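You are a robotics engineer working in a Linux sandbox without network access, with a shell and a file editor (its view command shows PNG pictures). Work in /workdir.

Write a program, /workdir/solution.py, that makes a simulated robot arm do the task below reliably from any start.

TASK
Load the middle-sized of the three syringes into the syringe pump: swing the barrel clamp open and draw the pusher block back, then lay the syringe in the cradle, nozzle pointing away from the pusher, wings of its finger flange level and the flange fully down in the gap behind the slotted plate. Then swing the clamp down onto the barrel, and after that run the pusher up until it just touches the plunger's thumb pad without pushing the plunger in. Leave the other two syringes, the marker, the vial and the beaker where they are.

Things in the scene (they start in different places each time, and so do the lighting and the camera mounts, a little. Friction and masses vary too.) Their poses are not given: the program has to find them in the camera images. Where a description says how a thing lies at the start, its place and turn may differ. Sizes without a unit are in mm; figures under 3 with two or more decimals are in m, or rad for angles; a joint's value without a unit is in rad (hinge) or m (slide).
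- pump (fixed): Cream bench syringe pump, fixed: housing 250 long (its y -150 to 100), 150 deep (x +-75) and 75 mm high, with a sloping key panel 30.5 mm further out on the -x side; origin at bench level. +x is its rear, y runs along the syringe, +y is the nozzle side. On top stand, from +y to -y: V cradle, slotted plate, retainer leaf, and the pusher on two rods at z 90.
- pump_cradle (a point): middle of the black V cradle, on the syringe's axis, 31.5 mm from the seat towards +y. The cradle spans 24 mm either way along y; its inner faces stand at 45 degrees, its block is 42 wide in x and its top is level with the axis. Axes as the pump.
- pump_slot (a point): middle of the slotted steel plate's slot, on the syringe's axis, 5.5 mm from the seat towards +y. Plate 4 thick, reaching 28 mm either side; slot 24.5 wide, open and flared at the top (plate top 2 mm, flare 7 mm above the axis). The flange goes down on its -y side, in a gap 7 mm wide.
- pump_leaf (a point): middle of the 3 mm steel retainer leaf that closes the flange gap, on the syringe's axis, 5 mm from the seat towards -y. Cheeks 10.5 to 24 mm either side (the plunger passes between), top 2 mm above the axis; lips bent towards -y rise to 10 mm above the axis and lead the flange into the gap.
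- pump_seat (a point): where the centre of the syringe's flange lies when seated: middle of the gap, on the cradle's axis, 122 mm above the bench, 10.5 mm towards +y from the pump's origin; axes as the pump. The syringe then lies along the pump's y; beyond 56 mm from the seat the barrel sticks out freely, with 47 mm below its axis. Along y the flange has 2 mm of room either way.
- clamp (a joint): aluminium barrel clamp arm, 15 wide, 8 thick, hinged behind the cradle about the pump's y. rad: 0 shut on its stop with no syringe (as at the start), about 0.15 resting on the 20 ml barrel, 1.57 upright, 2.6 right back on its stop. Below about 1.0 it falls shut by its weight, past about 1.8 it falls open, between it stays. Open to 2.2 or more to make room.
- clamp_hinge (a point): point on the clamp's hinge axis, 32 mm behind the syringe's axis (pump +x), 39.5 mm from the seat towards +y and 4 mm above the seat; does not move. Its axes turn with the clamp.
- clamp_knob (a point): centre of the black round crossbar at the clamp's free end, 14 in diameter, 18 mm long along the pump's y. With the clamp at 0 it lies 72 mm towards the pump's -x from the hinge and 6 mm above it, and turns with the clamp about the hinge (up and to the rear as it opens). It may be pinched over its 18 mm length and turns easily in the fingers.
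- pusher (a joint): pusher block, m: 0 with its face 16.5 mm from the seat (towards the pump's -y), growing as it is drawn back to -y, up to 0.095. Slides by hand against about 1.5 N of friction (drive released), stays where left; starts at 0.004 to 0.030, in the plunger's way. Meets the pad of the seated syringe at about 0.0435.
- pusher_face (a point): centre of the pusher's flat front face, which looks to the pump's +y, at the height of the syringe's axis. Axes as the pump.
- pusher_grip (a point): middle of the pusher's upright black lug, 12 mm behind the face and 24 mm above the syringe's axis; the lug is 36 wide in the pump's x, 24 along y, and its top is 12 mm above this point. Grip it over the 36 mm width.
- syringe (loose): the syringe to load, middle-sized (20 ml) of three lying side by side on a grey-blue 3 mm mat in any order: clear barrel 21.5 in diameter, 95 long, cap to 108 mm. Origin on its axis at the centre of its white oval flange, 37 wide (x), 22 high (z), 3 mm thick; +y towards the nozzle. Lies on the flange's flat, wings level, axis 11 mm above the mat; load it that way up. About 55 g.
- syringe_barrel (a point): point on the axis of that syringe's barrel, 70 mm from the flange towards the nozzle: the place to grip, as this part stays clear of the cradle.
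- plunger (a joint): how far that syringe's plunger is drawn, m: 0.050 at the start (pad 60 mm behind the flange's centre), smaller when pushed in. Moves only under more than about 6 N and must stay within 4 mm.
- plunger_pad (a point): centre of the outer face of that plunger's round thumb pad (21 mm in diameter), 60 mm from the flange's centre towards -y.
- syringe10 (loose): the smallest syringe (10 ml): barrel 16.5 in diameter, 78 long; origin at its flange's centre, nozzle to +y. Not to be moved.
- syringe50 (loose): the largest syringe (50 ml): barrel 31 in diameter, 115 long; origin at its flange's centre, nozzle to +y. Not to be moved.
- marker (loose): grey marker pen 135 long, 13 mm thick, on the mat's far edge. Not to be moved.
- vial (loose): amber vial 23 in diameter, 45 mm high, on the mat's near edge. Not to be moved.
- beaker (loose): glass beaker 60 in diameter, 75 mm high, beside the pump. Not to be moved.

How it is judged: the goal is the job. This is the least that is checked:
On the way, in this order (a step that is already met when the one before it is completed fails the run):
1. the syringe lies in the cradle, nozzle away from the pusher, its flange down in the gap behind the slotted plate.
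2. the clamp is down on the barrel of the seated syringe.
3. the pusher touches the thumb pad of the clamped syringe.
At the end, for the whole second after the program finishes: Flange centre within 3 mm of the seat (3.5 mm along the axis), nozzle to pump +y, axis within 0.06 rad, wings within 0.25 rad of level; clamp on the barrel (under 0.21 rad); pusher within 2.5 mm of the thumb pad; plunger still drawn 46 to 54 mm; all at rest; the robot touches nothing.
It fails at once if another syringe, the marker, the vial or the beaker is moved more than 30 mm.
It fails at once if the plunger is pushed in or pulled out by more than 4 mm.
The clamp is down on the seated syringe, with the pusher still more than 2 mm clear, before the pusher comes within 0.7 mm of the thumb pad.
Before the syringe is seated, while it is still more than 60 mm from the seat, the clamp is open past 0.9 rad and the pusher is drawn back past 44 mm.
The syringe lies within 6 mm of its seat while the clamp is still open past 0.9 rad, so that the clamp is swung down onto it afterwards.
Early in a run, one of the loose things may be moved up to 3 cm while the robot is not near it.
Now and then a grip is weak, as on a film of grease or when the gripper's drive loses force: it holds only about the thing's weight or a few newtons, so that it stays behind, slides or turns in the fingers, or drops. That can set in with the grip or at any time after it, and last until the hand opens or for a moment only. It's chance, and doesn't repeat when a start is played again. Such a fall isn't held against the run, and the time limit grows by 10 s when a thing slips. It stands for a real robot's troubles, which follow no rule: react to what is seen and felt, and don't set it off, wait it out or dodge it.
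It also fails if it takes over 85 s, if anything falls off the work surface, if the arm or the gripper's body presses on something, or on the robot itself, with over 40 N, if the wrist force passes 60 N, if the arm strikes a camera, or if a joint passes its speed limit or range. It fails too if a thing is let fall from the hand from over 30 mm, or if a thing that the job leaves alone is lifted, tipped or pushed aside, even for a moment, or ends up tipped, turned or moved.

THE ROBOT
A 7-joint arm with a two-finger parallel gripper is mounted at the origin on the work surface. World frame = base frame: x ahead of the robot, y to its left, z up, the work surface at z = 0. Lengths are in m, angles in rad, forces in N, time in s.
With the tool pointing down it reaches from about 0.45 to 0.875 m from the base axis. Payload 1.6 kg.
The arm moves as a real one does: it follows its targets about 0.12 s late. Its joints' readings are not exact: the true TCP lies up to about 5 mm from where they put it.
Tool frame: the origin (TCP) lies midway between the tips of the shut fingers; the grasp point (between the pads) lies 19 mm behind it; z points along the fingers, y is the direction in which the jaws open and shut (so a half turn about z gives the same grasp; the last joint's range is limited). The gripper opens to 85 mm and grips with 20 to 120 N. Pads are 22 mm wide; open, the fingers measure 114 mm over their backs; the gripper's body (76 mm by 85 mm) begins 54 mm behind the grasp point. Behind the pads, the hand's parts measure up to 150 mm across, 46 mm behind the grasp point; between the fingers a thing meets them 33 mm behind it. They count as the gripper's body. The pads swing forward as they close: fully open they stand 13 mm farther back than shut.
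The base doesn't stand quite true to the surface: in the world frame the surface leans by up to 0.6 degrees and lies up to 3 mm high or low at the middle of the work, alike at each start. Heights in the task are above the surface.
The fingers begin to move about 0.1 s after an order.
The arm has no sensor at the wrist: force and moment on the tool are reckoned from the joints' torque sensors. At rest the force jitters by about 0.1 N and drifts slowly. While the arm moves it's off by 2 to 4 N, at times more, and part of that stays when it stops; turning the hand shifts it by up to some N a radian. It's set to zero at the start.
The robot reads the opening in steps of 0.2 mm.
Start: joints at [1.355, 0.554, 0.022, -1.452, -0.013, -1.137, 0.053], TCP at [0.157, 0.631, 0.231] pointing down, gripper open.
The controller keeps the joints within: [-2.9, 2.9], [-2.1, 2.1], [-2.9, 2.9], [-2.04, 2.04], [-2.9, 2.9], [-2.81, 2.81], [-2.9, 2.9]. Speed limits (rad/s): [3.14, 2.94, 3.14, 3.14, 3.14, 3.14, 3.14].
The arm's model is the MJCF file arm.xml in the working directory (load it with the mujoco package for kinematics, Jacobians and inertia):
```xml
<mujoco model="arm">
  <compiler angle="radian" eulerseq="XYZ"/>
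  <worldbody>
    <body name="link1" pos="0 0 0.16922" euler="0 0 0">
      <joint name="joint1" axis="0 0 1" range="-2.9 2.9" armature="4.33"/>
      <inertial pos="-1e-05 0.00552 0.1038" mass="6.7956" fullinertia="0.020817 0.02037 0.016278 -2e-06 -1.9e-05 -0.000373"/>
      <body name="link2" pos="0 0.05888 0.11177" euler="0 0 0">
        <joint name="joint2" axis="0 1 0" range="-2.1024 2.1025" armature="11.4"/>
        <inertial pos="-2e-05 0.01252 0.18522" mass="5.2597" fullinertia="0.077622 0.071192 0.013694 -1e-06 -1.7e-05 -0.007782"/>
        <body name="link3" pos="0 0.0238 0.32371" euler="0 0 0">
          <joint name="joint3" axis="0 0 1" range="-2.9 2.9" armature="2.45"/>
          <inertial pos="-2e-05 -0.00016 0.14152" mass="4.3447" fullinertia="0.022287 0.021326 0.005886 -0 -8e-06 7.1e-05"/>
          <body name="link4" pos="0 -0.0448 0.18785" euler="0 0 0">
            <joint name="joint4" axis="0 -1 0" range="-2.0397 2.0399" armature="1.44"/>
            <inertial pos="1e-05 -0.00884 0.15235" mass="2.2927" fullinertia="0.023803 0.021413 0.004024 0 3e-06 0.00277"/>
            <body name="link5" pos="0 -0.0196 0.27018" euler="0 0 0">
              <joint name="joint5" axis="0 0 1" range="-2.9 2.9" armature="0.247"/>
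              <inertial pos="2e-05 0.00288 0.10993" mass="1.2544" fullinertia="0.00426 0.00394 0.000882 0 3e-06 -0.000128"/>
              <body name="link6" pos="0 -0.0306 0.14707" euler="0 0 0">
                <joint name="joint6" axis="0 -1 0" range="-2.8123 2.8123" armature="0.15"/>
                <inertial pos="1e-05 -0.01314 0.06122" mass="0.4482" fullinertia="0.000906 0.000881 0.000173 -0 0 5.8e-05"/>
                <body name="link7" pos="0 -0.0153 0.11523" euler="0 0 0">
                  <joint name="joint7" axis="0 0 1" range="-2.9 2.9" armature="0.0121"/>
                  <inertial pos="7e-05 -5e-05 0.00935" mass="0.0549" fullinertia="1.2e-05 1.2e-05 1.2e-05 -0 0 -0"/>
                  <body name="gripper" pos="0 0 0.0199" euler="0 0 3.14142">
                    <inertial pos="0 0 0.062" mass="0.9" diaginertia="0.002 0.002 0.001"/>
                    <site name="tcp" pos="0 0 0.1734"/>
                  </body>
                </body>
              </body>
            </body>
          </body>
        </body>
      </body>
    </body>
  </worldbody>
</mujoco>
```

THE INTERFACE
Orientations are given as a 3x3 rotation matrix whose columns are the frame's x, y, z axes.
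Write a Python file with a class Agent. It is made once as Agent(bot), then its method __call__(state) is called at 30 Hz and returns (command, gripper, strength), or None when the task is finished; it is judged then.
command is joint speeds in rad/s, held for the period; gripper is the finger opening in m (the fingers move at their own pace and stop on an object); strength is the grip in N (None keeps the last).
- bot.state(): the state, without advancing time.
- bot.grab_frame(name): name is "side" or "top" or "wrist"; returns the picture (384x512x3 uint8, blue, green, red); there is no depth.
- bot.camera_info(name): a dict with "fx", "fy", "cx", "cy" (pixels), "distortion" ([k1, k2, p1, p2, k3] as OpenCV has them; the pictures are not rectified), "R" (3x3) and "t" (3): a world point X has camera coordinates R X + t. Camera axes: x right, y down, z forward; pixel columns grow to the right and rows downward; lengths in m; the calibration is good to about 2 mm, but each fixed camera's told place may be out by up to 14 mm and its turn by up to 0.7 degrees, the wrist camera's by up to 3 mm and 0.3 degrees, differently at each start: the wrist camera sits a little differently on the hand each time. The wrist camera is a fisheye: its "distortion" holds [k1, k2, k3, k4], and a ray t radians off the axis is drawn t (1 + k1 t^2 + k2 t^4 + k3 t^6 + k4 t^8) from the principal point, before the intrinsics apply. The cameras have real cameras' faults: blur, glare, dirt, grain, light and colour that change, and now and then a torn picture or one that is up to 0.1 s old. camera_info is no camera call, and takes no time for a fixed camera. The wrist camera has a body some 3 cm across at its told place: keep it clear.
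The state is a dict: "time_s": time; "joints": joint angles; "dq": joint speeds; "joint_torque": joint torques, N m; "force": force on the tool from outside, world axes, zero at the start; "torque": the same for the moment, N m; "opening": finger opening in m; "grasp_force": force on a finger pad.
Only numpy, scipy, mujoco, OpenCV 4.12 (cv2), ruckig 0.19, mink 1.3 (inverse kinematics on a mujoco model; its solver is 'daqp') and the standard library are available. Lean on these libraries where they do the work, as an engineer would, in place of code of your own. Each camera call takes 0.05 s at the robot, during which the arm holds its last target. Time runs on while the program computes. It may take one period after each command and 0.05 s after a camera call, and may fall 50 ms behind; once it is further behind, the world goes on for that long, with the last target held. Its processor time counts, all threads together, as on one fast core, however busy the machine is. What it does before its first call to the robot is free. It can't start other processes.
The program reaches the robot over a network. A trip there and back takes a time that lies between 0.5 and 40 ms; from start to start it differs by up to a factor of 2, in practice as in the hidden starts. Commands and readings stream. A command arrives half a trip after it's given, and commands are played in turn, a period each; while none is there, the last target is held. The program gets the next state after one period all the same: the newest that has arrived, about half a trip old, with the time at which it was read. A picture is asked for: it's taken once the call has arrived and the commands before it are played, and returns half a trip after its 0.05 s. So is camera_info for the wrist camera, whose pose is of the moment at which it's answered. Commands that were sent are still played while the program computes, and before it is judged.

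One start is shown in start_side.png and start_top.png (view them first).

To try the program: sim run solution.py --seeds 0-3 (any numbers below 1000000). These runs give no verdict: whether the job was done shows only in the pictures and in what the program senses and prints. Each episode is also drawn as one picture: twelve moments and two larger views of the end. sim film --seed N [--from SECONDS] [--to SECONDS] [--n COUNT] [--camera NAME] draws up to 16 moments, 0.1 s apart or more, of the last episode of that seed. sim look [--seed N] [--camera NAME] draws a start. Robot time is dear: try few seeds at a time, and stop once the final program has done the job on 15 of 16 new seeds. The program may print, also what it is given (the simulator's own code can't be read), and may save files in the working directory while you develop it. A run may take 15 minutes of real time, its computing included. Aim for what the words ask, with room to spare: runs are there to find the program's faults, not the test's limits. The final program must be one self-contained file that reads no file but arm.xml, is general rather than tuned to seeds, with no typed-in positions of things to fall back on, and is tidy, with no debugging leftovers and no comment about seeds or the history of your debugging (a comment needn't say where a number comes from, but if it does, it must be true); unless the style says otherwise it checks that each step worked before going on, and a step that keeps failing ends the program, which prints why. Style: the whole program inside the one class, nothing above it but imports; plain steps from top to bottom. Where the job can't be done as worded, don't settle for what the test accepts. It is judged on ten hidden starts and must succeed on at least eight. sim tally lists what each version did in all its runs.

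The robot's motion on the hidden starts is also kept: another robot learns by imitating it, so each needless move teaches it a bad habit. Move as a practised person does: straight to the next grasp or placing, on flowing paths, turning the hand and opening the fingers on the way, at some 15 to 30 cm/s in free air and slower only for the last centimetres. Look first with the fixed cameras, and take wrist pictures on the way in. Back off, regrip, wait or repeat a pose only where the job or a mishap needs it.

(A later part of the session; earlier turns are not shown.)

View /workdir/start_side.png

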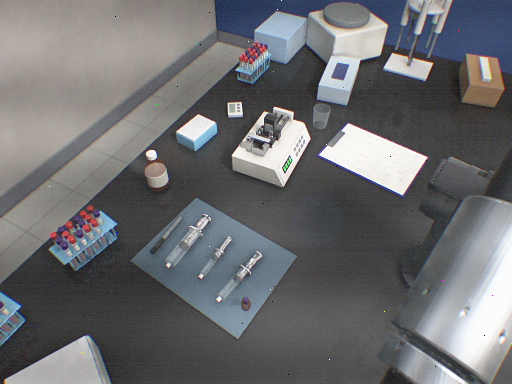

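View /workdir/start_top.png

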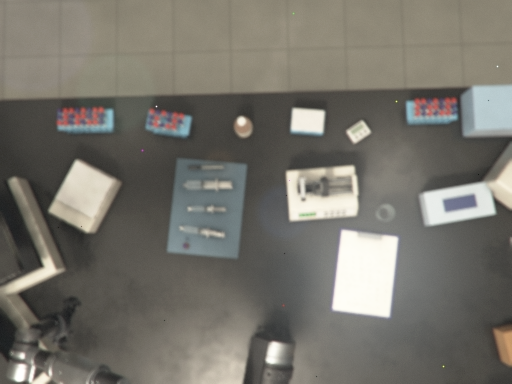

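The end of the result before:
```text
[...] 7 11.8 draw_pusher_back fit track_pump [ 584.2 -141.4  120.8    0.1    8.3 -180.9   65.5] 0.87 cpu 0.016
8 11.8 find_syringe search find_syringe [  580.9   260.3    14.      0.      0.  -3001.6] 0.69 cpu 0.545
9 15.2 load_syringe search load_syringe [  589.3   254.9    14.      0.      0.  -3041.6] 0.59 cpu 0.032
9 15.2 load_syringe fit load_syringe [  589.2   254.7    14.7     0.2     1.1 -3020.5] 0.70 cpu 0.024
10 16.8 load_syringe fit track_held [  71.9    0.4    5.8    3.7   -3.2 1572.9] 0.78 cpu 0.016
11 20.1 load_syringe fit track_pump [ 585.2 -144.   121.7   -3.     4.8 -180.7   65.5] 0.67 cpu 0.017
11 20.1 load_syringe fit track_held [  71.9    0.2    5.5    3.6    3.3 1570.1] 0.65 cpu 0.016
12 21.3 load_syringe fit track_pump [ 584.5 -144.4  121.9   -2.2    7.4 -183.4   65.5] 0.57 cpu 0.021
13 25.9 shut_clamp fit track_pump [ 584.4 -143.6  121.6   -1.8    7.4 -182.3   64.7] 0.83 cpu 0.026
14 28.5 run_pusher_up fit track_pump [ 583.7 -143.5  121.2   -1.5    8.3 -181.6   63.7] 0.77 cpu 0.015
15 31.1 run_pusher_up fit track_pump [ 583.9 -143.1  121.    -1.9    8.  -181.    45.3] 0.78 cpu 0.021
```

View /workdir/data/m.png

View /workdir/pics/film_14_0.png

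```bash
cd /workdir; python dev/show.py 0 f | tail -n +21 | sed 's/  */ /g' | awk '$1>4.7'
```

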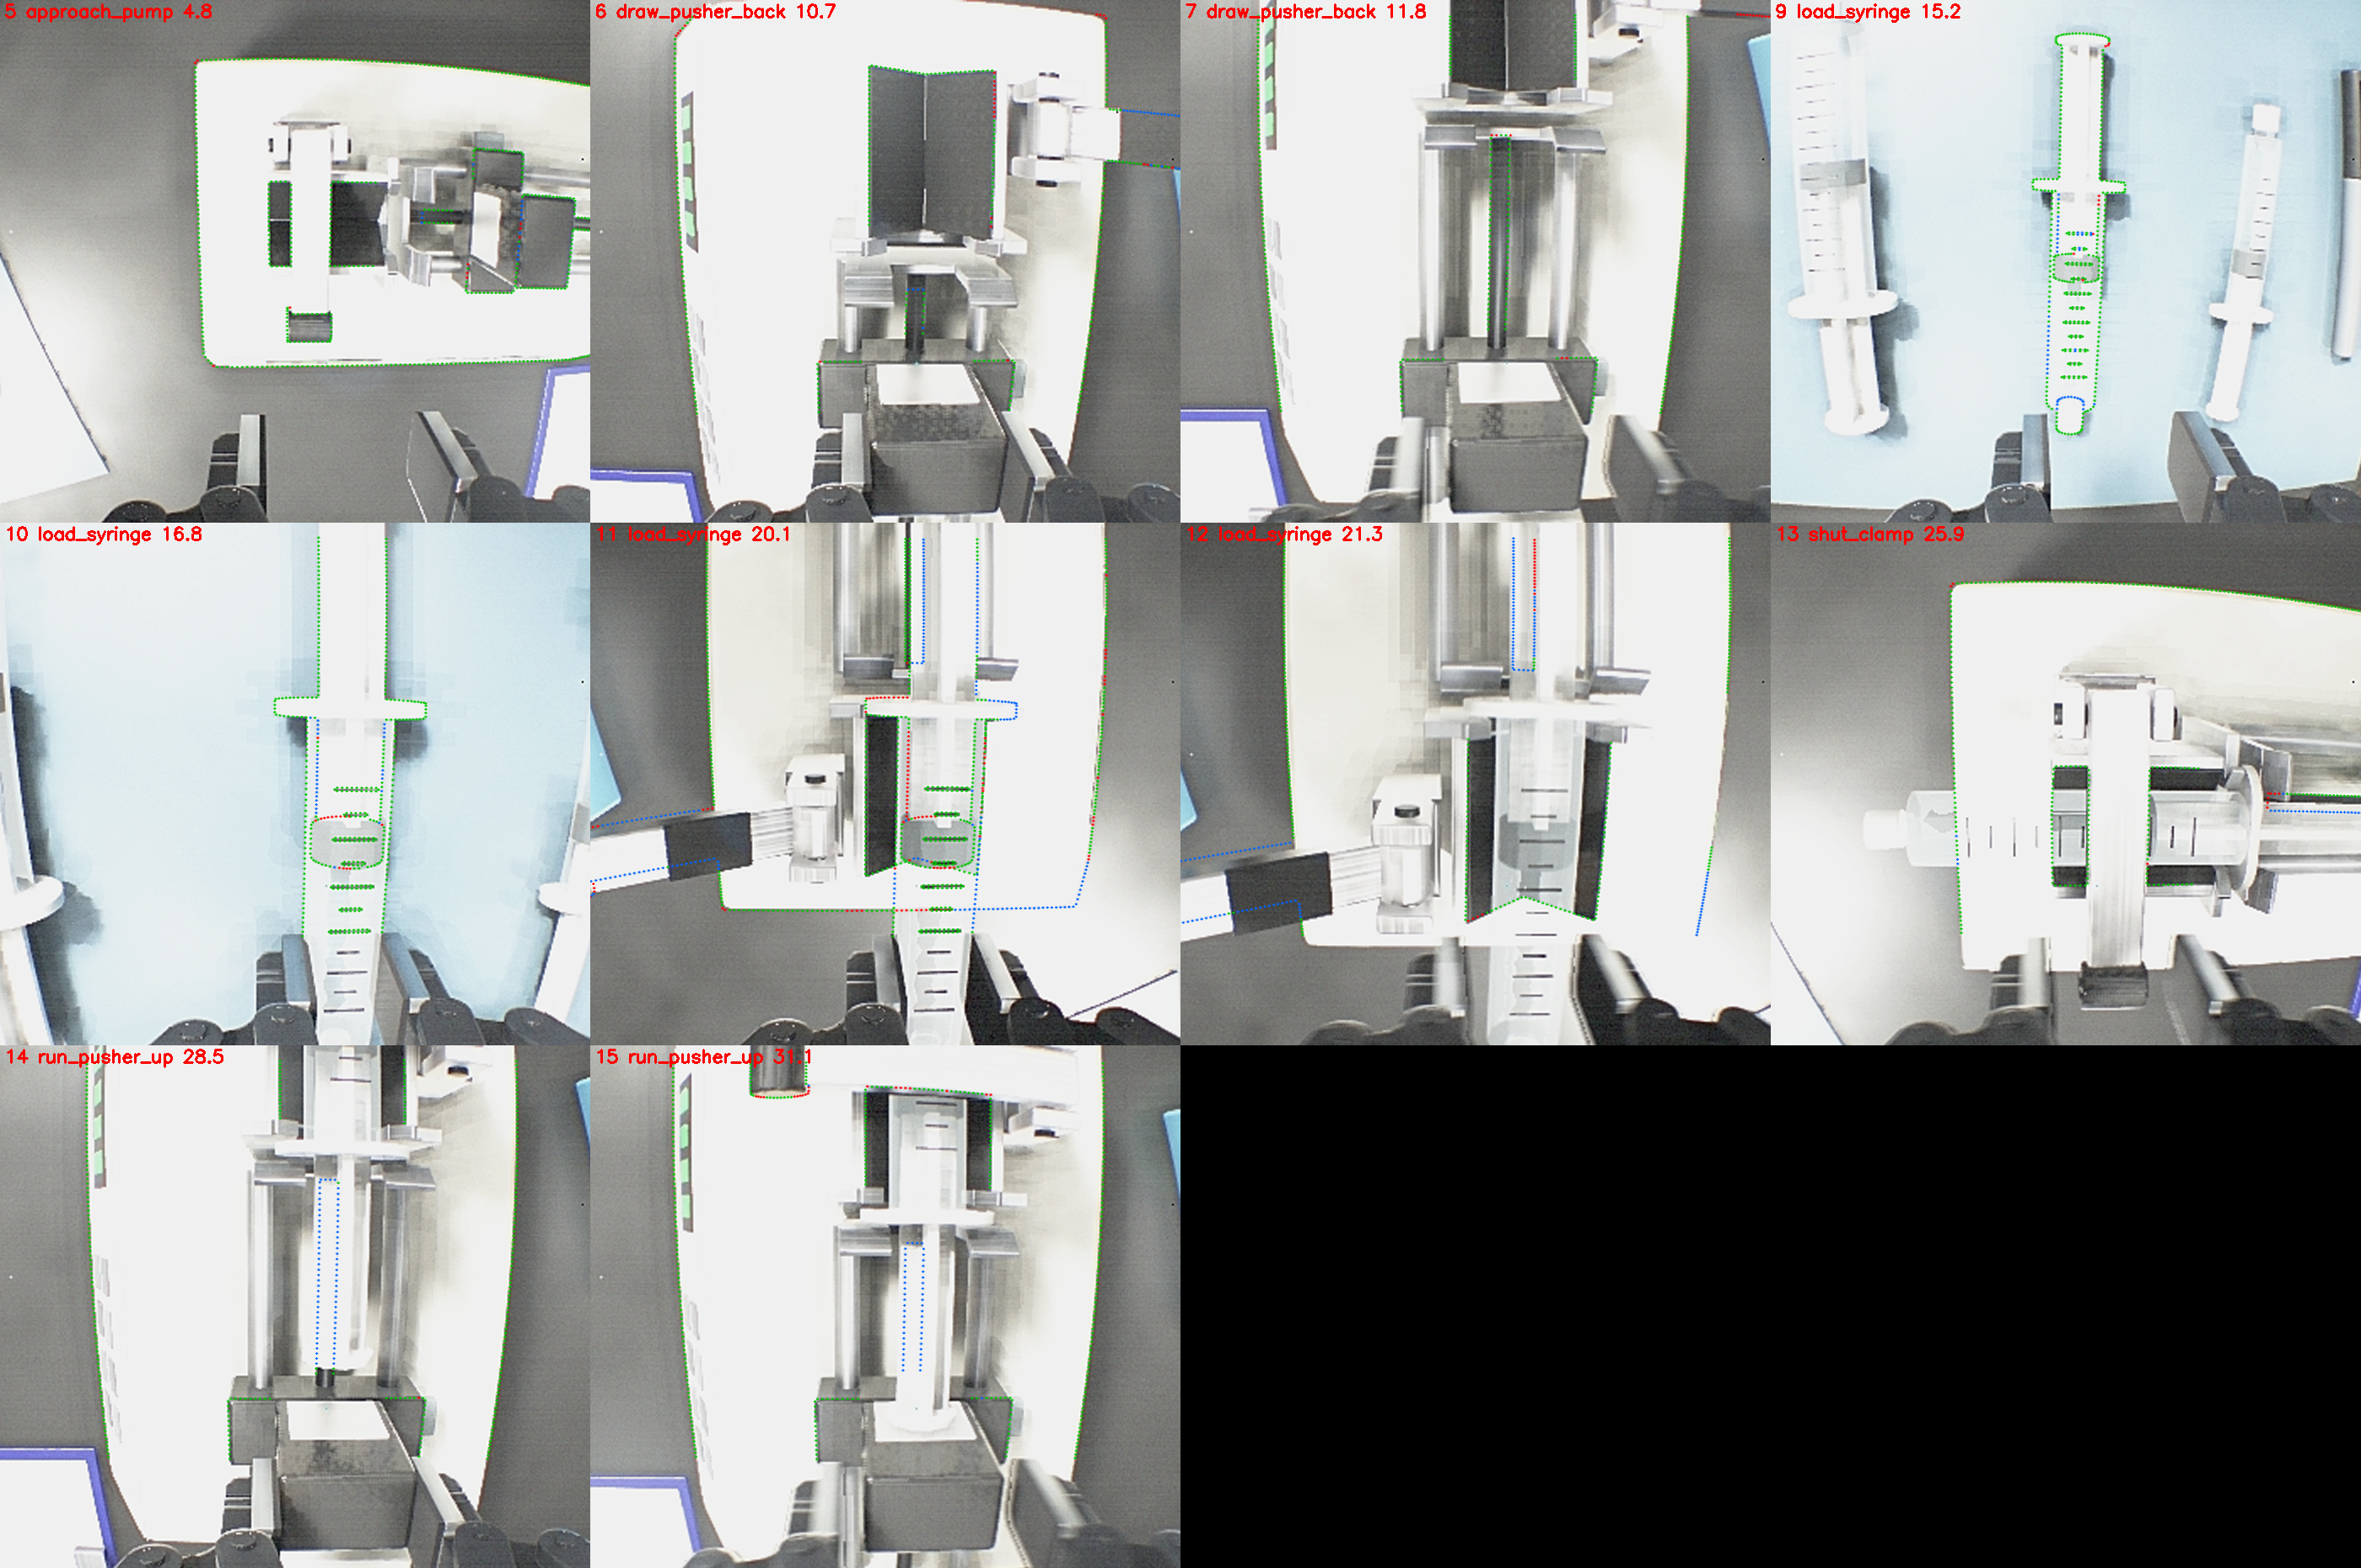

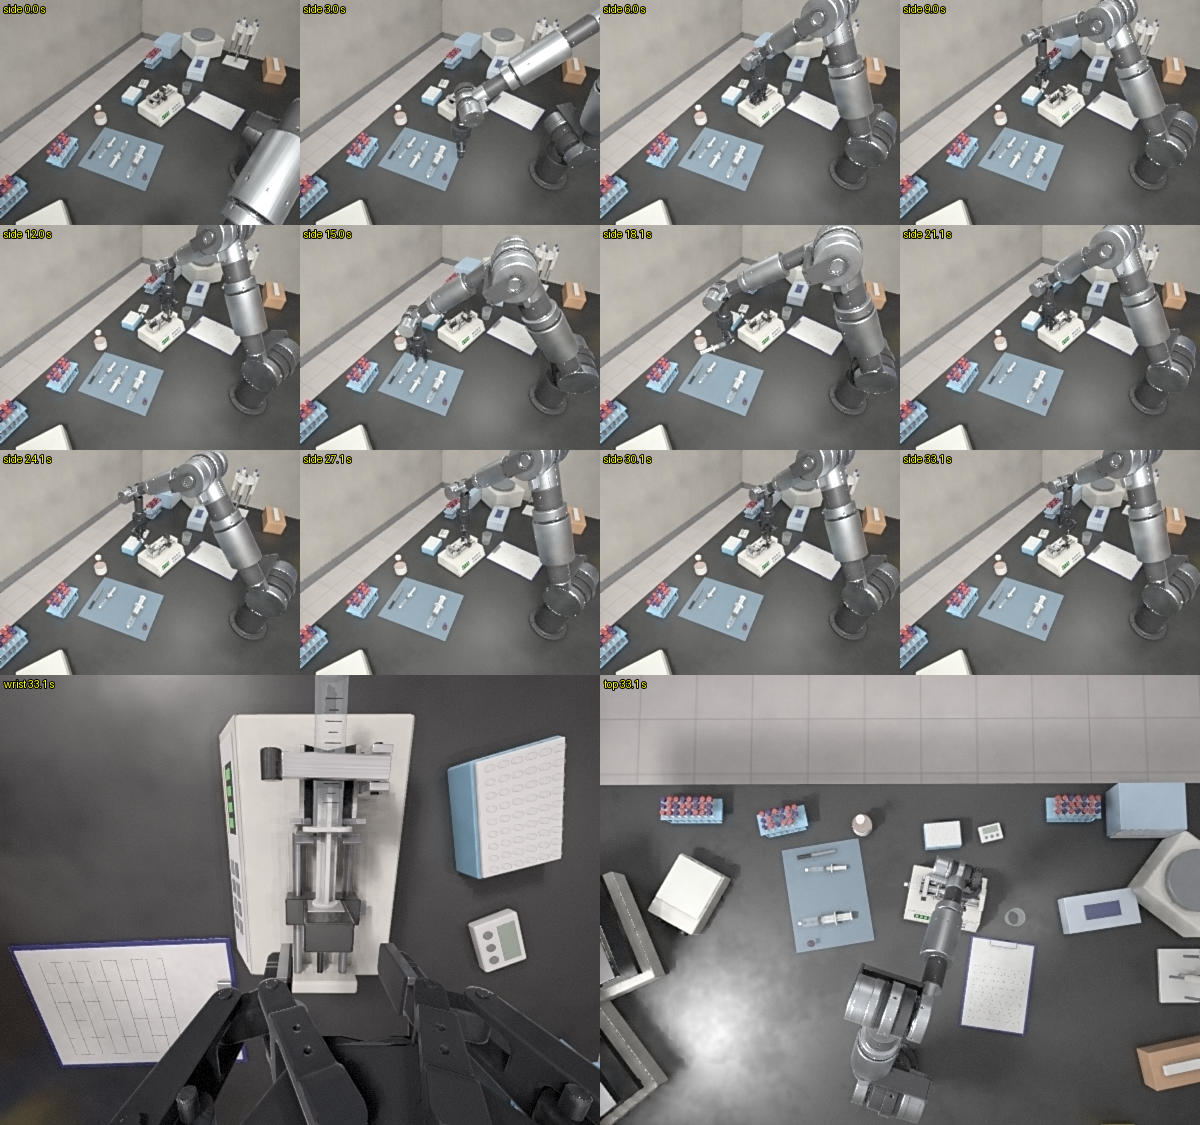

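```text
4.8 [542.2 -99.1 206.8] [ 4.3 -7.9 -0.9] 42.0 0 open_clamp/swing_clamp/travel/move/follow
4.9 [543.2 -98.9 204.1] [ 4.6 -7.8 -1. ] 40.4 0 open_clamp/swing_clamp/travel/move/follow
5.0 [546. -98.4 197.2] [ 3.9 -8. -0.8] 40.1 0 open_clamp/swing_clamp/travel/move/follow
5.1 [549.3 -97.7 188.1] [ 4.5 -9. 0.5] 40.1 0 open_clamp/swing_clamp/travel/move/follow
5.2 [551.7 -97.2 177.5] [ 5.6 -8.9 1.8] 40.1 0 open_clamp/swing_clamp/travel/move/follow
5.3 [552.4 -97.1 164.8] [ 6.4 -8. -1.5] 40.1 0 open_clamp/swing_clamp/travel/move/follow
5.4 [552.4 -97.1 150.3] [ 4.9 -9.3 0.5] 40.1 0 open_clamp/swing_clamp/travel/move/follow
5.5 [552.4 -97.1 135.9] [ 6.1 -9.7 0.8] 40.1 0 open_clamp/swing_clamp/travel/move/follow
5.6 [552.4 -97.1 125.6] [ 4.8 -8.7 0.4] 40.1 0 open_clamp/swing_clamp/travel/move/follow
5.7 [552.4 -97.1 121.6] [ 7.6 -8.9 -0.3] 40.1 0 open_clamp/swing_clamp/travel/move/follow
5.8 [552.4 -97.1 121.2] [ 5.1 -7.4 -0.7] 40.1 0 open_clamp/swing_clamp/travel/move/follow
5.9 [552.4 -97.1 121.2] [ 6.4 -9. 0.2] 40.1 0 open_clamp/swing_clamp/grip/wait
6.0 [552.4 -97.1 121.2] [ 6.1 -8.3 0. ] 40.1 0 open_clamp/swing_clamp/grip/wait
6.1 [552.4 -97.1 121.2] [ 6.1 -8. -0.7] 28.0 0 open_clamp/swing_clamp/grip/wait
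6.2 [552.4 -97.1 121.2] [ 5.3 -16.1 -0.1] 17.4 27 open_clamp/swing_clamp/grip/wait
6.3 [552.4 -97.1 121.4] [ 6. -14. -2.1] 17.4 27 open_clamp/swing_clamp/follow
6.4 [552.7 -97.1 124.3] [ 6.2 -13.5 -2.2] 17.4 27 open_clamp/swing_clamp/follow
6.5 [554.4 -97.5 133.1] [ 8.2 -14.6 -4.3] 17.4 26 open_clamp/swing_clamp/follow
6.6 [559. -98.3 146. ] [ 7.7 -15.3 -7.1] 17.4 26 open_clamp/swing_clamp/follow
6.7 [566.7 -99.8 158.9] [ 6.1 -16.1 -8. ] 17.4 26 open_clamp/swing_clamp/follow
6.8 [ 576.8 -101.6 169.8] [ 4.6 -16.1 -8. ] 17.4 26 open_clamp/swing_clamp/follow
6.9 [ 588.9 -103.9 178.4] [ 4. -15.3 -8. ] 17.4 26 open_clamp/swing_clamp/follow
7.0 [ 602.5 -106.4 184.2] [ 5. -16.5 -10.5] 17.4 25 open_clamp/swing_clamp/follow
7.1 [ 617.1 -109.1 187.1] [ 1.6 -13.8 -5.7] 17.4 25 open_clamp/swing_clamp/follow
7.2 [ 631.8 -111.8 186.8] [ -0.6 -13.5 -0.5] 17.4 26 open_clamp/swing_clamp/follow
7.3 [ 646.2 -114.4 183.4] [ -0.5 -15.1 1.9] 17.4 26 open_clamp/swing_clamp/follow
7.4 [ 659.6 -116.9 177.1] [ -0.5 -15.7 3.2] 17.4 27 open_clamp/swing_clamp/follow
7.5 [ 671.4 -119. 168.1] [ 2.3 -14.3 4.6] 17.4 27 open_clamp/swing_clamp/follow
7.6 [ 680.3 -120.6 158.1] [ 3.9 -15. 4.8] 17.4 27 open_clamp/swing_clamp/follow
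7.7 [ 684.8 -121.5 151.1] [ 5.8 -15.6 5.4] 17.4 27 open_clamp/swing_clamp/follow
7.8 [ 685.9 -121.7 149. ] [ 7.6 -17.8 6.5] 17.4 27 open_clamp/swing_clamp/follow
7.9 [ 686. -121.7 148.9] [ 8.6 -15.3 5.5] 17.4 27 open_clamp/swing_clamp/release/wait
8.0 [ 686. -121.7 148.9] [ 6.3 -16.4 5. ] 17.4 27 open_clamp/swing_clamp/release
8.1 [ 686. -121.7 148.9] [ 5. -9.6 -0.2] 19.8 0 open_clamp/swing_clamp/release
8.2 [ 686. -121.7 148.9] [ 5.2 -9.1 0.8] 34.4 0 draw_pusher_back/grip_pusher/travel/move/follow
8.3 [ 686. -121.7 150.5] [ 4.7 -9.7 1.2] 35.9 0 draw_pusher_back/grip_pusher/travel/move/follow
8.4 [ 686. -121.7 156.8] [ 4.6 -9.6 1.2] 48.0 0 draw_pusher_back/grip_pusher/travel/move/follow
8.5 [ 686. -121.7 166.5] [ 6. -9.4 -1.2] 55.9 0 draw_pusher_back/grip_pusher/travel/move/follow
8.6 [ 685.2 -122.2 175.6] [ 5.7 -9.9 -2.4] 55.9 0 draw_pusher_back/grip_pusher/travel/move/follow
8.7 [ 681.8 -124.3 180.3] [ 6.9 -8.8 -1.5] 55.9 0 draw_pusher_back/grip_pusher/travel/move/follow
8.8 [ 674.9 -128.7 181.1] [ 5.4 -6.5 -1.3] 55.9 0 draw_pusher_back/grip_pusher/travel/move/follow
8.9 [ 664.6 -135.2 181.1] [ 6.8 -7.4 0.1] 55.9 0 draw_pusher_back/grip_pusher/travel/move/follow
9.0 [ 651.4 -143.5 181.1] [ 5.8 -6. -1.8] 55.9 0 draw_pusher_back/grip_pusher/travel/move/follow
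9.1 [ 637.4 -152.4 181.1] [ 6.4 -4.8 0.6] 55.9 0 draw_pusher_back/grip_pusher/travel/move/follow
9.2 [ 623.4 -161.3 181.1] [ 5.1 -3.3 -1.2] 55.9 0 draw_pusher_back/grip_pusher/travel/move/follow
9.3 [ 609.4 -170.2 181.1] [ 5.3 -0.3 0.4] 55.9 0 draw_pusher_back/grip_pusher/travel/move/follow
9.4 [ 596.4 -178.4 181.1] [ 4.1 -2.2 -1.1] 55.9 0 draw_pusher_back/grip_pusher/travel/move/follow
9.5 [ 586.2 -184.9 180.9] [ 1.9 -0.5 -0.6] 55.9 0 draw_pusher_back/grip_pusher/travel/move/follow
9.6 [ 579.6 -189.1 178. ] [ 2.5 0.2 -0.8] 55.9 0 draw_pusher_back/grip_pusher/travel/move/follow
9.7 [ 576.4 -191.1 169.4] [ 0.5 0.6 -0.8] 55.9 0 draw_pusher_back/grip_pusher/travel/move/follow
9.8 [ 575.7 -191.5 157.4] [0.5 1.2 1.8] 55.9 0 draw_pusher_back/grip_pusher/travel/move/follow
9.9 [ 575.7 -191.5 145.9] [-0.5 -0. 2.9] 55.9 0 draw_pusher_back/grip_pusher/travel/move/follow
10.0 [ 575.7 -191.5 138.8] [-2.5 0.7 -0.2] 55.9 0 draw_pusher_back/grip_pusher/travel/move/follow
10.1 [ 575.7 -191.5 137. ] [ 0.2 1.3 -0.5] 55.9 0 draw_pusher_back/grip_pusher/travel/move/follow
10.2 [ 575.7 -191.5 137. ] [-1.2 -0.7 -0.9] 55.9 0 draw_pusher_back/grip_pusher/grip/wait
10.3 [ 575.7 -191.5 137. ] [-0.9 -0.6 0.2] 55.9 0 draw_pusher_back/grip_pusher/grip/wait
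10.4 [ 575.7 -191.5 137. ] [-1. -0.1 0.4] 53.5 0 draw_pusher_back/grip_pusher/grip/wait
10.5 [ 575.7 -191.5 137. ] [-1.1 0.6 -0.1] 39.1 0 draw_pusher_back/grip_pusher/grip/wait
10.6 [ 575.7 -191.5 137. ] [-4. 2.2 2.6] 35.7 21 draw_pusher_back/grip_pusher/grip/wait
10.8 [ 575.6 -192.2 137. ] [-5.4 2.8 4.8] 35.7 21 draw_pusher_back/slide_pusher/move/follow
10.9 [ 574.8 -196.7 137. ] [-5.1 3.3 4.8] 35.7 21 draw_pusher_back/slide_pusher/move/follow
11.0 [ 573. -206.5 137. ] [-2.6 3.6 1.2] 35.7 21 draw_pusher_back/slide_pusher/move/follow
11.1 [ 570.9 -218. 137. ] [-5.2 4.1 -3.1] 35.7 21 draw_pusher_back/slide_pusher/move/follow
11.2 [ 569.2 -227.2 137. ] [-6. 4.5 -1.1] 35.7 21 draw_pusher_back/slide_pusher/move/follow
11.3 [ 568.5 -231.2 137. ] [-7.3 4.3 1.5] 35.7 21 draw_pusher_back/slide_pusher/move/follow
11.4 [ 568.4 -231.6 137. ] [-7.6 4.7 3.6] 35.7 21 draw_pusher_back/slide_pusher/move/follow
11.5 [ 568.4 -231.6 137. ] [-6.7 4.1 1.3] 35.7 21 draw_pusher_back/release
11.6 [ 568.4 -231.6 137. ] [-6.3 4.5 1.1] 35.7 21 draw_pusher_back/release
11.7 [ 568.4 -231.6 137. ] [-0.8 0.9 -0.6] 47.6 0 draw_pusher_back/release
12.4 [ 568.4 -231.6 137.7] [-1.2 1.3 -0.8] 52.0 0 load_syringe/travel/move/follow
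12.5 [ 568.4 -231.6 142.3] [-1.6 1.3 -1.2] 45.0 0 load_syringe/travel/move/follow
12.6 [ 568.4 -231.6 152.5] [-5.3 1.8 -6.4] 36.1 2 load_syringe/travel/move/follow
12.7 [ 568.4 -231.6 164.7] [-3.2 0.7 -5.7] 36.1 2 load_syringe/travel/move/follow
12.8 [ 568.4 -230.9 175.1] [-4.9 2.5 -5.8] 36.1 2 load_syringe/travel/move/follow
12.9 [ 568.8 -226.3 180. ] [-1.1 -0.8 -0.8] 35.9 0 load_syringe/travel/move/follow
13.0 [ 569.7 -215. 180.8] [-0.8 -1.4 -0.8] 35.9 0 load_syringe/travel/move/follow
13.1 [ 571.1 -196.6 180.8] [ 0.2 -1. 0.3] 35.9 0 load_syringe/travel/move/follow
13.2 [ 573. -172. 180.8] [-1.3 -0.4 -0.5] 35.9 0 load_syringe/travel/move/follow
13.3 [ 575.1 -144.4 180.8] [-2.1 -2. -1.3] 35.9 0 load_syringe/travel/move/follow
13.4 [ 577.3 -116.5 180.8] [-1.4 -1.1 -0.1] 35.9 0 load_syringe/travel/move/follow
13.5 [579.5 -88.5 180.8] [-2.7 -0.8 -0.8] 35.9 0 load_syringe/travel/move/follow
13.6 [581.6 -60.6 180.8] [-2.3 -1.8 -1.1] 35.9 0 load_syringe/travel/move/follow
13.7 [583.8 -32.7 180.8] [-2.4 0.1 -0.2] 35.9 0 load_syringe/travel/move/follow
13.8 [586. -4.8 180.8] [-2.8 -0.3 -1.9] 35.9 0 load_syringe/travel/move/follow
13.9 [588.1 23.1 180.8] [-2.7 -0.2 0.2] 35.9 0 load_syringe/travel/move/follow
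14.0 [590.3 51. 180.8] [-3.8 0.1 0.4] 35.9 0 load_syringe/travel/move/follow
14.1 [592.4 79. 180.8] [-4.3 0.6 -0.7] 35.9 0 load_syringe/travel/move/follow
14.2 [594.6 106.9 180.1] [-3.2 -0.9 -0. ] 35.9 0 load_syringe/travel/move/follow
14.3 [596.7 134.3 175.5] [-4.1 -0.1 -0.6] 35.9 0 load_syringe/travel/move/follow
14.4 [598.6 158.2 164.5] [-3.2 -0.4 0.6] 35.9 0 load_syringe/travel/move/follow
14.5 [599.9 175.6 150. ] [-3.7 -0.9 -0.3] 35.9 0 load_syringe/travel/move/follow
14.6 [600.7 186. 135. ] [-4.2 -0.2 -0.9] 35.9 0 load_syringe/travel/move/follow
14.7 [601. 189.8 120.1] [-3.4 1.2 -0.4] 35.9 0 load_syringe/travel/move/follow
14.8 [601.1 190.3 107.5] [-3.2 0.4 -0.6] 35.9 0 load_syringe/travel/move/follow
14.9 [601.1 190.3 100.6] [-4. 0.1 0.6] 35.9 0 load_syringe/travel/move/follow
15.0 [601.1 190.3 99. ] [-4.2 1.3 -0. ] 35.9 0 load_syringe/travel/move/follow
15.1 [601.1 190.3 99. ] [-4.5 -0.1 0.6] 35.9 0 load_syringe/wait
15.2 [601.1 190.3 99. ] [-5.3 -0.5 0.9] 35.9 0 load_syringe/wait
15.3 [601. 190.2 98.3] [-4.9 -0.6 1.3] 35.9 0 load_syringe/move/follow
15.4 [600.8 189.7 93.7] [-5.4 -0.5 0.9] 35.9 0 load_syringe/move/follow
15.5 [600.2 188.4 82.9] [-5.2 -1. 1.3] 35.9 0 load_syringe/move/follow
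15.6 [599.5 186.7 68.4] [-1.4 0.5 2.2] 35.9 0 load_syringe/move/follow
15.7 [598.7 185.1 53.3] [-2.9 1.3 0.5] 35.9 0 load_syringe/move/follow
15.8 [598.2 183.8 37.9] [-4.3 0.4 0.2] 35.9 0 load_syringe/move/follow
15.9 [597.9 183.3 24.4] [-2.9 1.9 -0.3] 35.9 0 load_syringe/move/follow
16.0 [597.9 183.2 14.6] [-3.5 0.1 0.1] 35.9 0 load_syringe/move/follow
16.1 [597.9 183.2 8.9] [-4.5 0.5 0.3] 35.9 0 load_syringe/move/follow
16.2 [597.9 183.2 7.7] [-4.1 0.8 1.1] 35.9 0 load_syringe/move/follow
16.3 [597.9 183.2 7.7] [-4.9 0.5 1. ] 35.9 0 load_syringe/grip/wait
16.4 [597.9 183.2 7.7] [-5.1 0.3 0.7] 35.9 0 load_syringe/grip/wait
16.5 [597.9 183.2 7.7] [-4.4 0.5 0.6] 28.9 0 load_syringe/grip/wait
16.6 [597.9 183.2 7.7] [-4.3 1.3 4.5] 19.5 49 load_syringe/grip/wait
16.7 [597.9 183.2 7.7] [-4.8 1.3 3.1] 19.5 49 load_syringe/move/follow
16.9 [597.9 183.2 9.3] [-4.7 1.2 2.9] 19.5 49 load_syringe/move/follow
17.0 [597.9 183.2 16. ] [-4.7 0.8 -0.9] 19.5 49 load_syringe/move/follow
17.1 [597.9 183.2 29.8] [-2.7 1.9 -0.6] 19.5 49 load_syringe/move/follow
17.2 [597.9 183.2 50.4] [-4.1 0.3 -3.5] 19.5 49 load_syringe/move/follow
17.3 [597.9 183.2 76.6] [-1.8 -0.3 -2.3] 19.5 49 load_syringe/move/follow
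17.4 [597.9 183.2 104.5] [-4. -0.2 -2.8] 19.5 49 load_syringe/move/follow
17.5 [597.9 182.4 131.5] [-4. 0.2 -3.5] 19.5 49 load_syringe/move/follow
17.6 [597.9 178.8 153.8] [-3.5 0.8 -2.8] 19.5 49 load_syringe/move/follow
17.7 [597.9 171.6 169.2] [-3.3 1.7 -1.8] 19.5 49 load_syringe/move/follow
17.8 [597.9 160.7 177.5] [-2.8 2.1 -1.9] 19.5 49 load_syringe/move/follow
17.9 [597.9 146.9 179.7] [-1.5 2.1 -2.7] 19.5 49 load_syringe/move/follow
18.0 [597.8 132.2 179.5] [-1.7 0.7 -0.5] 19.5 49 load_syringe/move/follow
18.1 [597.8 117.5 179.1] [ 1.2 1.7 -1.3] 19.5 49 load_syringe/move/follow
18.2 [597.8 102.7 178.7] [ 2.2 0.4 -1.7] 19.5 49 load_syringe/move/follow
18.3 [597.8 88. 178.3] [ 5.2 -0.9 -1.6] 19.5 49 load_syringe/move/follow
18.4 [597.8 73.3 177.9] [ 5.3 -0.9 -0.4] 19.5 49 load_syringe/move/follow
18.5 [597.7 58.5 177.5] [ 6.1 -2.5 -1.5] 19.5 49 load_syringe/move/follow
18.6 [597.7 43.8 177.1] [ 6.3 -5.5 -0. ] 19.5 49 load_syringe/move/follow
18.7 [597.7 29.1 176.8] [ 6.9 -6.1 -0.4] 19.5 49 load_syringe/move/follow
18.8 [597.7 14.3 176.4] [ 6.2 -7.8 -1.8] 19.5 49 load_syringe/move/follow
18.9 [597.7 -0.4 176. ] [ 5.9 -10.1 -2.1] 19.5 49 load_syringe/move/follow
19.0 [597.6 -15.2 175.6] [ 2.1 -11.3 -1.8] 19.5 49 load_syringe/move/follow
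19.1 [597.6 -29.9 175.2] [ 3.3 -12.5 -1.4] 19.5 49 load_syringe/move/follow
19.2 [597.6 -44.1 174.8] [ 0.6 -11.8 -1.8] 19.5 49 load_syringe/move/follow
19.3 [597.6 -56.1 174.5] [ 1. -13.8 -1.8] 19.5 49 load_syringe/move/follow
19.4 [597.6 -64.4 172.7] [ -0.7 -13.8 -2.3] 19.5 49 load_syringe/move/follow
19.5 [597.5 -69. 166.3] [ -1.9 -14.1 -0.1] 19.5 49 load_syringe/move/follow
19.6 [597.4 -70.5 156.6] [ -1.6 -14.2 1. ] 19.5 49 load_syringe/move/follow
19.7 [597.3 -70.6 147.5] [ -4.1 -15.4 0.9] 19.5 49 load_syringe/move/follow
19.8 [597.3 -70.6 142.8] [ -3. -15.6 0.1] 19.5 49 load_syringe/move/follow
19.9 [597.3 -70.6 142.1] [ -4. -14.8 -1.4] 19.5 49 load_syringe/move/follow
20.0 [597.3 -70.6 142.1] [ -3.4 -15.4 0.5] 19.5 49 load_syringe/wait
20.1 [597.3 -70.6 142.1] [ -3. -14.2 0.6] 19.5 49 load_syringe/move/follow
20.2 [597.3 -70.7 140.6] [ -3.2 -14.4 0.4] 19.5 49 load_syringe/move/follow
20.3 [597.4 -71. 136.8] [ -3.2 -15.2 0.7] 19.5 49 load_syringe/move/follow
20.4 [597.6 -71.4 132.9] [ -1.8 -15.7 -0. ] 19.5 49 load_syringe/move/follow
20.5 [597.7 -71.7 128.9] [ -2.2 -15.4 -0.2] 19.5 49 load_syringe/move/follow
20.6 [597.8 -72.1 124.9] [ -1.9 -15.7 -1.4] 19.5 49 load_syringe/move/follow
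20.7 [597.9 -72.5 120.9] [ -3.1 -15.2 1.1] 19.5 49 load_syringe/move/follow
20.8 [598. -72.8 116.9] [ -3.3 -16.4 0.3] 19.5 49 load_syringe/move/follow
20.9 [598.1 -73.1 114.2] [ -3.4 -14.9 -1.3] 19.5 49 load_syringe/move/follow
21.0 [598.1 -73.1 113.9] [ -7.9 -11.7 18.3] 19.5 51 load_syringe/release/wait
21.1 [598.1 -73.1 113.9] [-10.4 -10.3 22.1] 19.5 51 load_syringe/release
21.2 [598.1 -73.1 113.9] [ -2.8 -16. 1.7] 26.6 0 load_syringe/release
21.4 [598.1 -73.1 114.6] [ -3.5 -14.6 1.4] 34.0 0 shut_clamp/swing_clamp/travel/move/follow
21.5 [598.1 -73.1 119.2] [ -3.3 -14.3 1. ] 39.5 0 shut_clamp/swing_clamp/travel/move/follow
21.6 [598.1 -73.1 130.4] [ -3. -15.6 -1.8] 40.1 0 shut_clamp/swing_clamp/travel/move/follow
21.7 [598.1 -73.1 146.1] [ -3.7 -14.9 -2.6] 40.1 0 shut_clamp/swing_clamp/travel/move/follow
21.8 [598.1 -73.1 162.1] [ -2.2 -15.6 -2.2] 40.1 0 shut_clamp/swing_clamp/travel/move/follow
21.9 [598.2 -73.1 174.6] [ -3.5 -15.7 -0.6] 40.1 0 shut_clamp/swing_clamp/travel/move/follow
22.0 [599.3 -73.8 180.7] [ -3.3 -14.6 -0.9] 40.1 0 shut_clamp/swing_clamp/travel/move/follow
22.1 [603. -75.9 181.9] [ -3.7 -15.9 -1.8] 40.1 0 shut_clamp/swing_clamp/travel/move/follow
22.2 [609.5 -79.5 181.9] [ -3.8 -13.8 -2. ] 40.1 0 shut_clamp/swing_clamp/travel/move/follow
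22.3 [618.7 -84.7 181.9] [ -2.7 -14.6 -0.5] 40.1 0 shut_clamp/swing_clamp/travel/move/follow
22.4 [629.7 -90.9 181.9] [ -0.2 -15.3 -0.9] 40.1 0 shut_clamp/swing_clamp/travel/move/follow
22.5 [641.1 -97.3 181.9] [ -0.6 -13.5 -0.4] 40.1 0 shut_clamp/swing_clamp/travel/move/follow
22.6 [ 652.4 -103.7 181.9] [ 0.3 -14.3 -0.5] 40.1 0 shut_clamp/swing_clamp/travel/move/follow
22.7 [ 663.6 -110. 181.9] [ 3.1 -13.2 -1. ] 40.1 0 shut_clamp/swing_clamp/travel/move/follow
22.8 [ 673.5 -115.5 181.9] [ 3. -10.7 0. ] 40.1 0 shut_clamp/swing_clamp/travel/move/follow
22.9 [ 680.7 -119.6 181.7] [ 3.8 -11.9 -0.1] 40.1 0 shut_clamp/swing_clamp/travel/move/follow
23.0 [ 685.1 -122.1 178.8] [ 3.5 -9.2 0.2] 40.1 0 shut_clamp/swing_clamp/travel/move/follow
23.1 [ 686.8 -123. 170.7] [ 4.3 -9.2 -0.1] 40.1 0 shut_clamp/swing_clamp/travel/move/follow
23.2 [ 687. -123.1 160.3] [ 5.1 -7.4 2.4] 40.1 0 shut_clamp/swing_clamp/travel/move/follow
23.3 [ 687. -123.1 151.4] [ 6.7 -8.2 0.6] 40.1 0 shut_clamp/swing_clamp/travel/move/follow
23.4 [ 687. -123.1 147.5] [ 6.3 -8.3 -0.2] 40.1 0 shut_clamp/swing_clamp/travel/move/follow
23.5 [ 687. -123.1 147.1] [ 5.7 -8.3 0.2] 40.1 0 shut_clamp/swing_clamp/travel/move/follow
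23.6 [ 687. -123.1 147.1] [ 6.4 -10.2 -0.6] 40.1 0 shut_clamp/swing_clamp/grip/wait
23.7 [ 687. -123.1 147.1] [ 5.6 -10.4 0.3] 40.1 0 shut_clamp/swing_clamp/grip/wait
23.8 [ 687. -123.1 147.1] [ 5.6 -10.2 0.1] 28.0 0 shut_clamp/swing_clamp/grip/wait
23.9 [ 687. -123.1 147.1] [ 5. -10.7 3.2] 17.4 27 shut_clamp/swing_clamp/grip/wait
24.0 [ 686.9 -123.1 147.2] [ 4.7 -10.7 2.8] 17.4 27 shut_clamp/swing_clamp/follow
24.1 [ 685.6 -122.9 149.8] [ 5.2 -10.8 2.2] 17.4 27 shut_clamp/swing_clamp/follow
24.2 [ 681. -122. 157.4] [ 9.2 -11.2 -1.7] 17.4 26 shut_clamp/swing_clamp/follow
24.3 [ 672.1 -120.3 167.9] [ 11.9 -11.7 -3.4] 17.4 26 shut_clamp/swing_clamp/follow
24.4 [ 660.4 -118.1 177. ] [10.9 -9.4 -3.4] 17.4 26 shut_clamp/swing_clamp/follow
24.5 [ 647.1 -115.6 183.6] [11. -5.9 -3.3] 17.4 26 shut_clamp/swing_clamp/follow
24.6 [ 632.8 -112.9 187.1] [10.5 -7. -4.5] 17.4 26 shut_clamp/swing_clamp/follow
24.7 [ 618. -110.2 187.6] [ 9.9 -7.6 -5.6] 17.4 26 shut_clamp/swing_clamp/follow
24.8 [ 603.5 -107.5 185. ] [11.2 -7.5 -5.3] 17.4 26 shut_clamp/swing_clamp/follow
24.9 [ 589.8 -105. 179.3] [11.7 -6.8 -3.3] 17.4 26 shut_clamp/swing_clamp/follow
25.0 [ 577.5 -102.7 170.9] [11.7 -8. -1.5] 17.4 26 shut_clamp/swing_clamp/follow
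25.1 [ 567.2 -100.9 160.1] [11.3 -6.4 2.3] 17.4 26 shut_clamp/swing_clamp/follow
25.2 [559.6 -99.5 147.8] [ 6.8 -5.7 4.8] 17.4 27 shut_clamp/swing_clamp/follow
25.3 [555.5 -98.8 137.7] [ 7.2 -3.9 5.1] 17.4 27 shut_clamp/swing_clamp/follow
25.4 [554.3 -98.6 133.3] [ 7. -4.8 4.5] 17.4 27 shut_clamp/swing_clamp/follow
25.5 [554.1 -98.5 132.7] [ 3.4 -5.7 5.1] 17.4 27 shut_clamp/swing_clamp/follow
25.6 [554.1 -98.5 132.7] [ 3.6 -6.1 4.3] 17.4 27 shut_clamp/swing_clamp/release
25.7 [554.1 -98.5 132.7] [ 1.1 -6.7 5.9] 17.4 27 shut_clamp/swing_clamp/release
25.8 [554.1 -98.5 132.7] [ 5.7 -8.7 1.4] 29.3 0 shut_clamp/swing_clamp/release
26.0 [554.1 -98.5 133.4] [ 5.5 -8.7 1.5] 35.9 0 run_pusher_up/grip_pusher/travel/move/follow
26.1 [554.1 -98.5 138. ] [ 6.1 -8.5 1.6] 43.1 0 run_pusher_up/grip_pusher/travel/move/follow
26.2 [554.1 -98.5 148.5] [ 5.7 -9. -0.9] 55.8 0 run_pusher_up/grip_pusher/travel/move/follow
26.3 [554.1 -98.5 161.7] [ 5.7 -7.8 -3.5] 55.9 0 run_pusher_up/grip_pusher/travel/move/follow
26.4 [554.1 -98.7 173.5] [ 5.5 -9.1 -1.1] 55.9 0 run_pusher_up/grip_pusher/travel/move/follow
26.5 [ 554.3 -100.5 180.1] [ 5. -8.8 -1.5] 55.9 0 run_pusher_up/grip_pusher/travel/move/follow
26.6 [ 554.8 -106.1 181.6] [ 5.6 -8.2 -0.6] 55.9 0 run_pusher_up/grip_pusher/travel/move/follow
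26.7 [ 555.8 -116. 181.6] [ 5.3 -6.9 -1.8] 55.9 0 run_pusher_up/grip_pusher/travel/move/follow
26.8 [ 557.2 -130.2 181.6] [ 6. -6.4 0.2] 55.9 0 run_pusher_up/grip_pusher/travel/move/follow
26.9 [ 558.9 -147.1 181.6] [ 5.7 -5.1 -0.7] 55.9 0 run_pusher_up/grip_pusher/travel/move/follow
27.0 [ 560.6 -164.5 181.6] [ 5.4 -3.2 -0.6] 55.9 0 run_pusher_up/grip_pusher/travel/move/follow
27.1 [ 562.3 -181.9 181.6] [ 5.3 -2.1 -0.1] 55.9 0 run_pusher_up/grip_pusher/travel/move/follow
27.2 [ 564. -199. 181.6] [ 3.4 -0.6 -0.8] 55.9 0 run_pusher_up/grip_pusher/travel/move/follow
27.3 [ 565.5 -214.2 181.6] [ 2.9 0.2 -1.1] 55.9 0 run_pusher_up/grip_pusher/travel/move/follow
27.4 [ 566.6 -225.4 180.1] [ 2.9 1. -0.4] 55.9 0 run_pusher_up/grip_pusher/travel/move/follow
27.5 [ 567.3 -232.2 173.4] [-0.4 1.8 0.5] 55.9 0 run_pusher_up/grip_pusher/travel/move/follow
27.6 [ 567.6 -234.9 162.1] [-1.4 1.7 1. ] 55.9 0 run_pusher_up/grip_pusher/travel/move/follow
27.7 [ 567.6 -235.2 150.1] [-0.9 0.6 0.5] 55.9 0 run_pusher_up/grip_pusher/travel/move/follow
27.8 [ 567.6 -235.2 141.3] [-1.9 0.1 0.5] 55.9 0 run_pusher_up/grip_pusher/travel/move/follow
27.9 [ 567.6 -235.2 138.2] [-1.5 1. 0.3] 55.9 0 run_pusher_up/grip_pusher/travel/move/follow
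28.0 [ 567.6 -235.2 137.9] [-2.7 -0.5 0.1] 55.9 0 run_pusher_up/grip_pusher/travel/move/follow
28.1 [ 567.6 -235.2 137.9] [-1.4 0.7 0.7] 55.9 0 run_pusher_up/grip_pusher/grip/wait
28.2 [ 567.6 -235.2 137.9] [-1.5 1. 0.3] 55.9 0 run_pusher_up/grip_pusher/grip/wait
28.3 [ 567.6 -235.2 137.9] [-1.6 0.7 0.3] 44.0 0 run_pusher_up/grip_pusher/grip/wait
28.4 [ 567.6 -235.2 137.9] [-4.8 3. 7.8] 35.7 22 run_pusher_up/grip_pusher/grip/wait
28.5 [ 567.6 -235. 137.9] [-3.9 2.3 7.4] 35.7 21 run_pusher_up/slide_pusher/move/follow
28.6 [ 567.8 -234.1 137.9] [-3.9 2.2 7.4] 35.7 21 run_pusher_up/slide_pusher/move/follow
28.7 [ 568. -233.1 137.9] [-3.8 2.4 8.7] 35.7 22 run_pusher_up/slide_pusher/move/follow
28.8 [ 568.2 -232.1 137.9] [-4.1 1.1 7.4] 35.7 21 run_pusher_up/slide_pusher/move/follow
28.9 [ 568.4 -231.1 137.9] [-3.8 -0.4 7.2] 35.7 21 run_pusher_up/slide_pusher/move/follow
29.0 [ 568.5 -230.1 137.9] [-4.6 -0.6 6.9] 35.7 21 run_pusher_up/slide_pusher/move/follow
29.1 [ 568.7 -229.2 137.9] [-4.7 -1.4 6.9] 35.7 21 run_pusher_up/slide_pusher/move/follow
29.2 [ 568.9 -228.2 137.9] [-5.1 -1.7 5.7] 35.7 21 run_pusher_up/slide_pusher/move/follow
29.3 [ 569.1 -227.2 137.9] [-4.9 -1.4 6.2] 35.7 21 run_pusher_up/slide_pusher/move/follow
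29.4 [ 569.3 -226.2 137.9] [-4.9 -1.4 5.5] 35.7 21 run_pusher_up/slide_pusher/move/follow
29.5 [ 569.4 -225.2 137.9] [-6. -0.9 5.3] 35.7 21 run_pusher_up/slide_pusher/move/follow
29.6 [ 569.6 -224.2 137.9] [-5.6 -1.4 4.6] 35.7 21 run_pusher_up/slide_pusher/move/follow
29.7 [ 569.8 -223.3 137.9] [-4.8 -0.8 5.1] 35.7 21 run_pusher_up/slide_pusher/move/follow
29.8 [ 570. -222.3 137.9] [-5.2 -0.2 5.5] 35.7 21 run_pusher_up/slide_pusher/move/follow
29.9 [ 570.2 -221.3 137.9] [-6. -0.4 6. ] 35.7 21 run_pusher_up/slide_pusher/move/follow
30.0 [ 570.4 -220.3 137.9] [-5. -1.2 6.2] 35.7 21 run_pusher_up/slide_pusher/move/follow
30.1 [ 570.5 -219.3 137.9] [-5.1 -0.8 6.6] 35.7 21 run_pusher_up/slide_pusher/move/follow
30.2 [ 570.7 -218.3 137.9] [-5.1 -0.5 6.1] 35.7 21 run_pusher_up/slide_pusher/move/follow
30.3 [ 570.9 -217.4 137.9] [-4.5 -1.5 6. ] 35.7 21 run_pusher_up/slide_pusher/move/follow
30.4 [ 571.1 -216.4 137.9] [-3.9 -1.7 5.9] 35.7 21 run_pusher_up/slide_pusher/move/follow
30.5 [ 571.3 -215.4 137.9] [-4.6 -2. 6.2] 35.7 21 run_pusher_up/slide_pusher/move/follow
30.6 [ 571.4 -214.6 137.9] [-4.8 -1.4 6.1] 35.7 21 run_pusher_up/slide_pusher/move/follow
30.7 [ 571.4 -214.6 137.9] [-5.2 -0.8 6.7] 35.7 21 run_pusher_up/release/wait
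30.8 [ 571.4 -214.6 137.9] [-4.8 -1. 7.3] 35.7 21 run_pusher_up/release
30.9 [ 571.4 -214.6 137.9] [-1.6 0. 0.5] 42.7 0 run_pusher_up/release
31.1 [ 571.4 -214.6 138.1] [-1.8 -0.4 -0.1] 52.0 0 move/follow
31.2 [ 571.4 -214.6 140.9] [-0.9 -0.3 -0.4] 52.0 0 move/follow
31.3 [ 571.4 -214.6 149.5] [-0.8 -0.8 -1.9] 52.0 0 move/follow
31.4 [ 571.4 -214.6 161.4] [-0.6 1.1 -1.8] 52.0 0 move/follow
31.5 [ 571.4 -214.6 172.6] [-1.4 0.1 -1.6] 52.0 0 move/follow
31.6 [ 571.4 -214.6 179.3] [-1.7 -0.2 -1.1] 52.0 0 move/follow
31.7 [ 571.4 -214.6 180.9] [-0.2 1.7 -2.2] 52.0 0 move/follow
31.8 [ 571.4 -214.6 181. ] [-1.2 0.5 -0.6] 52.0 0
```

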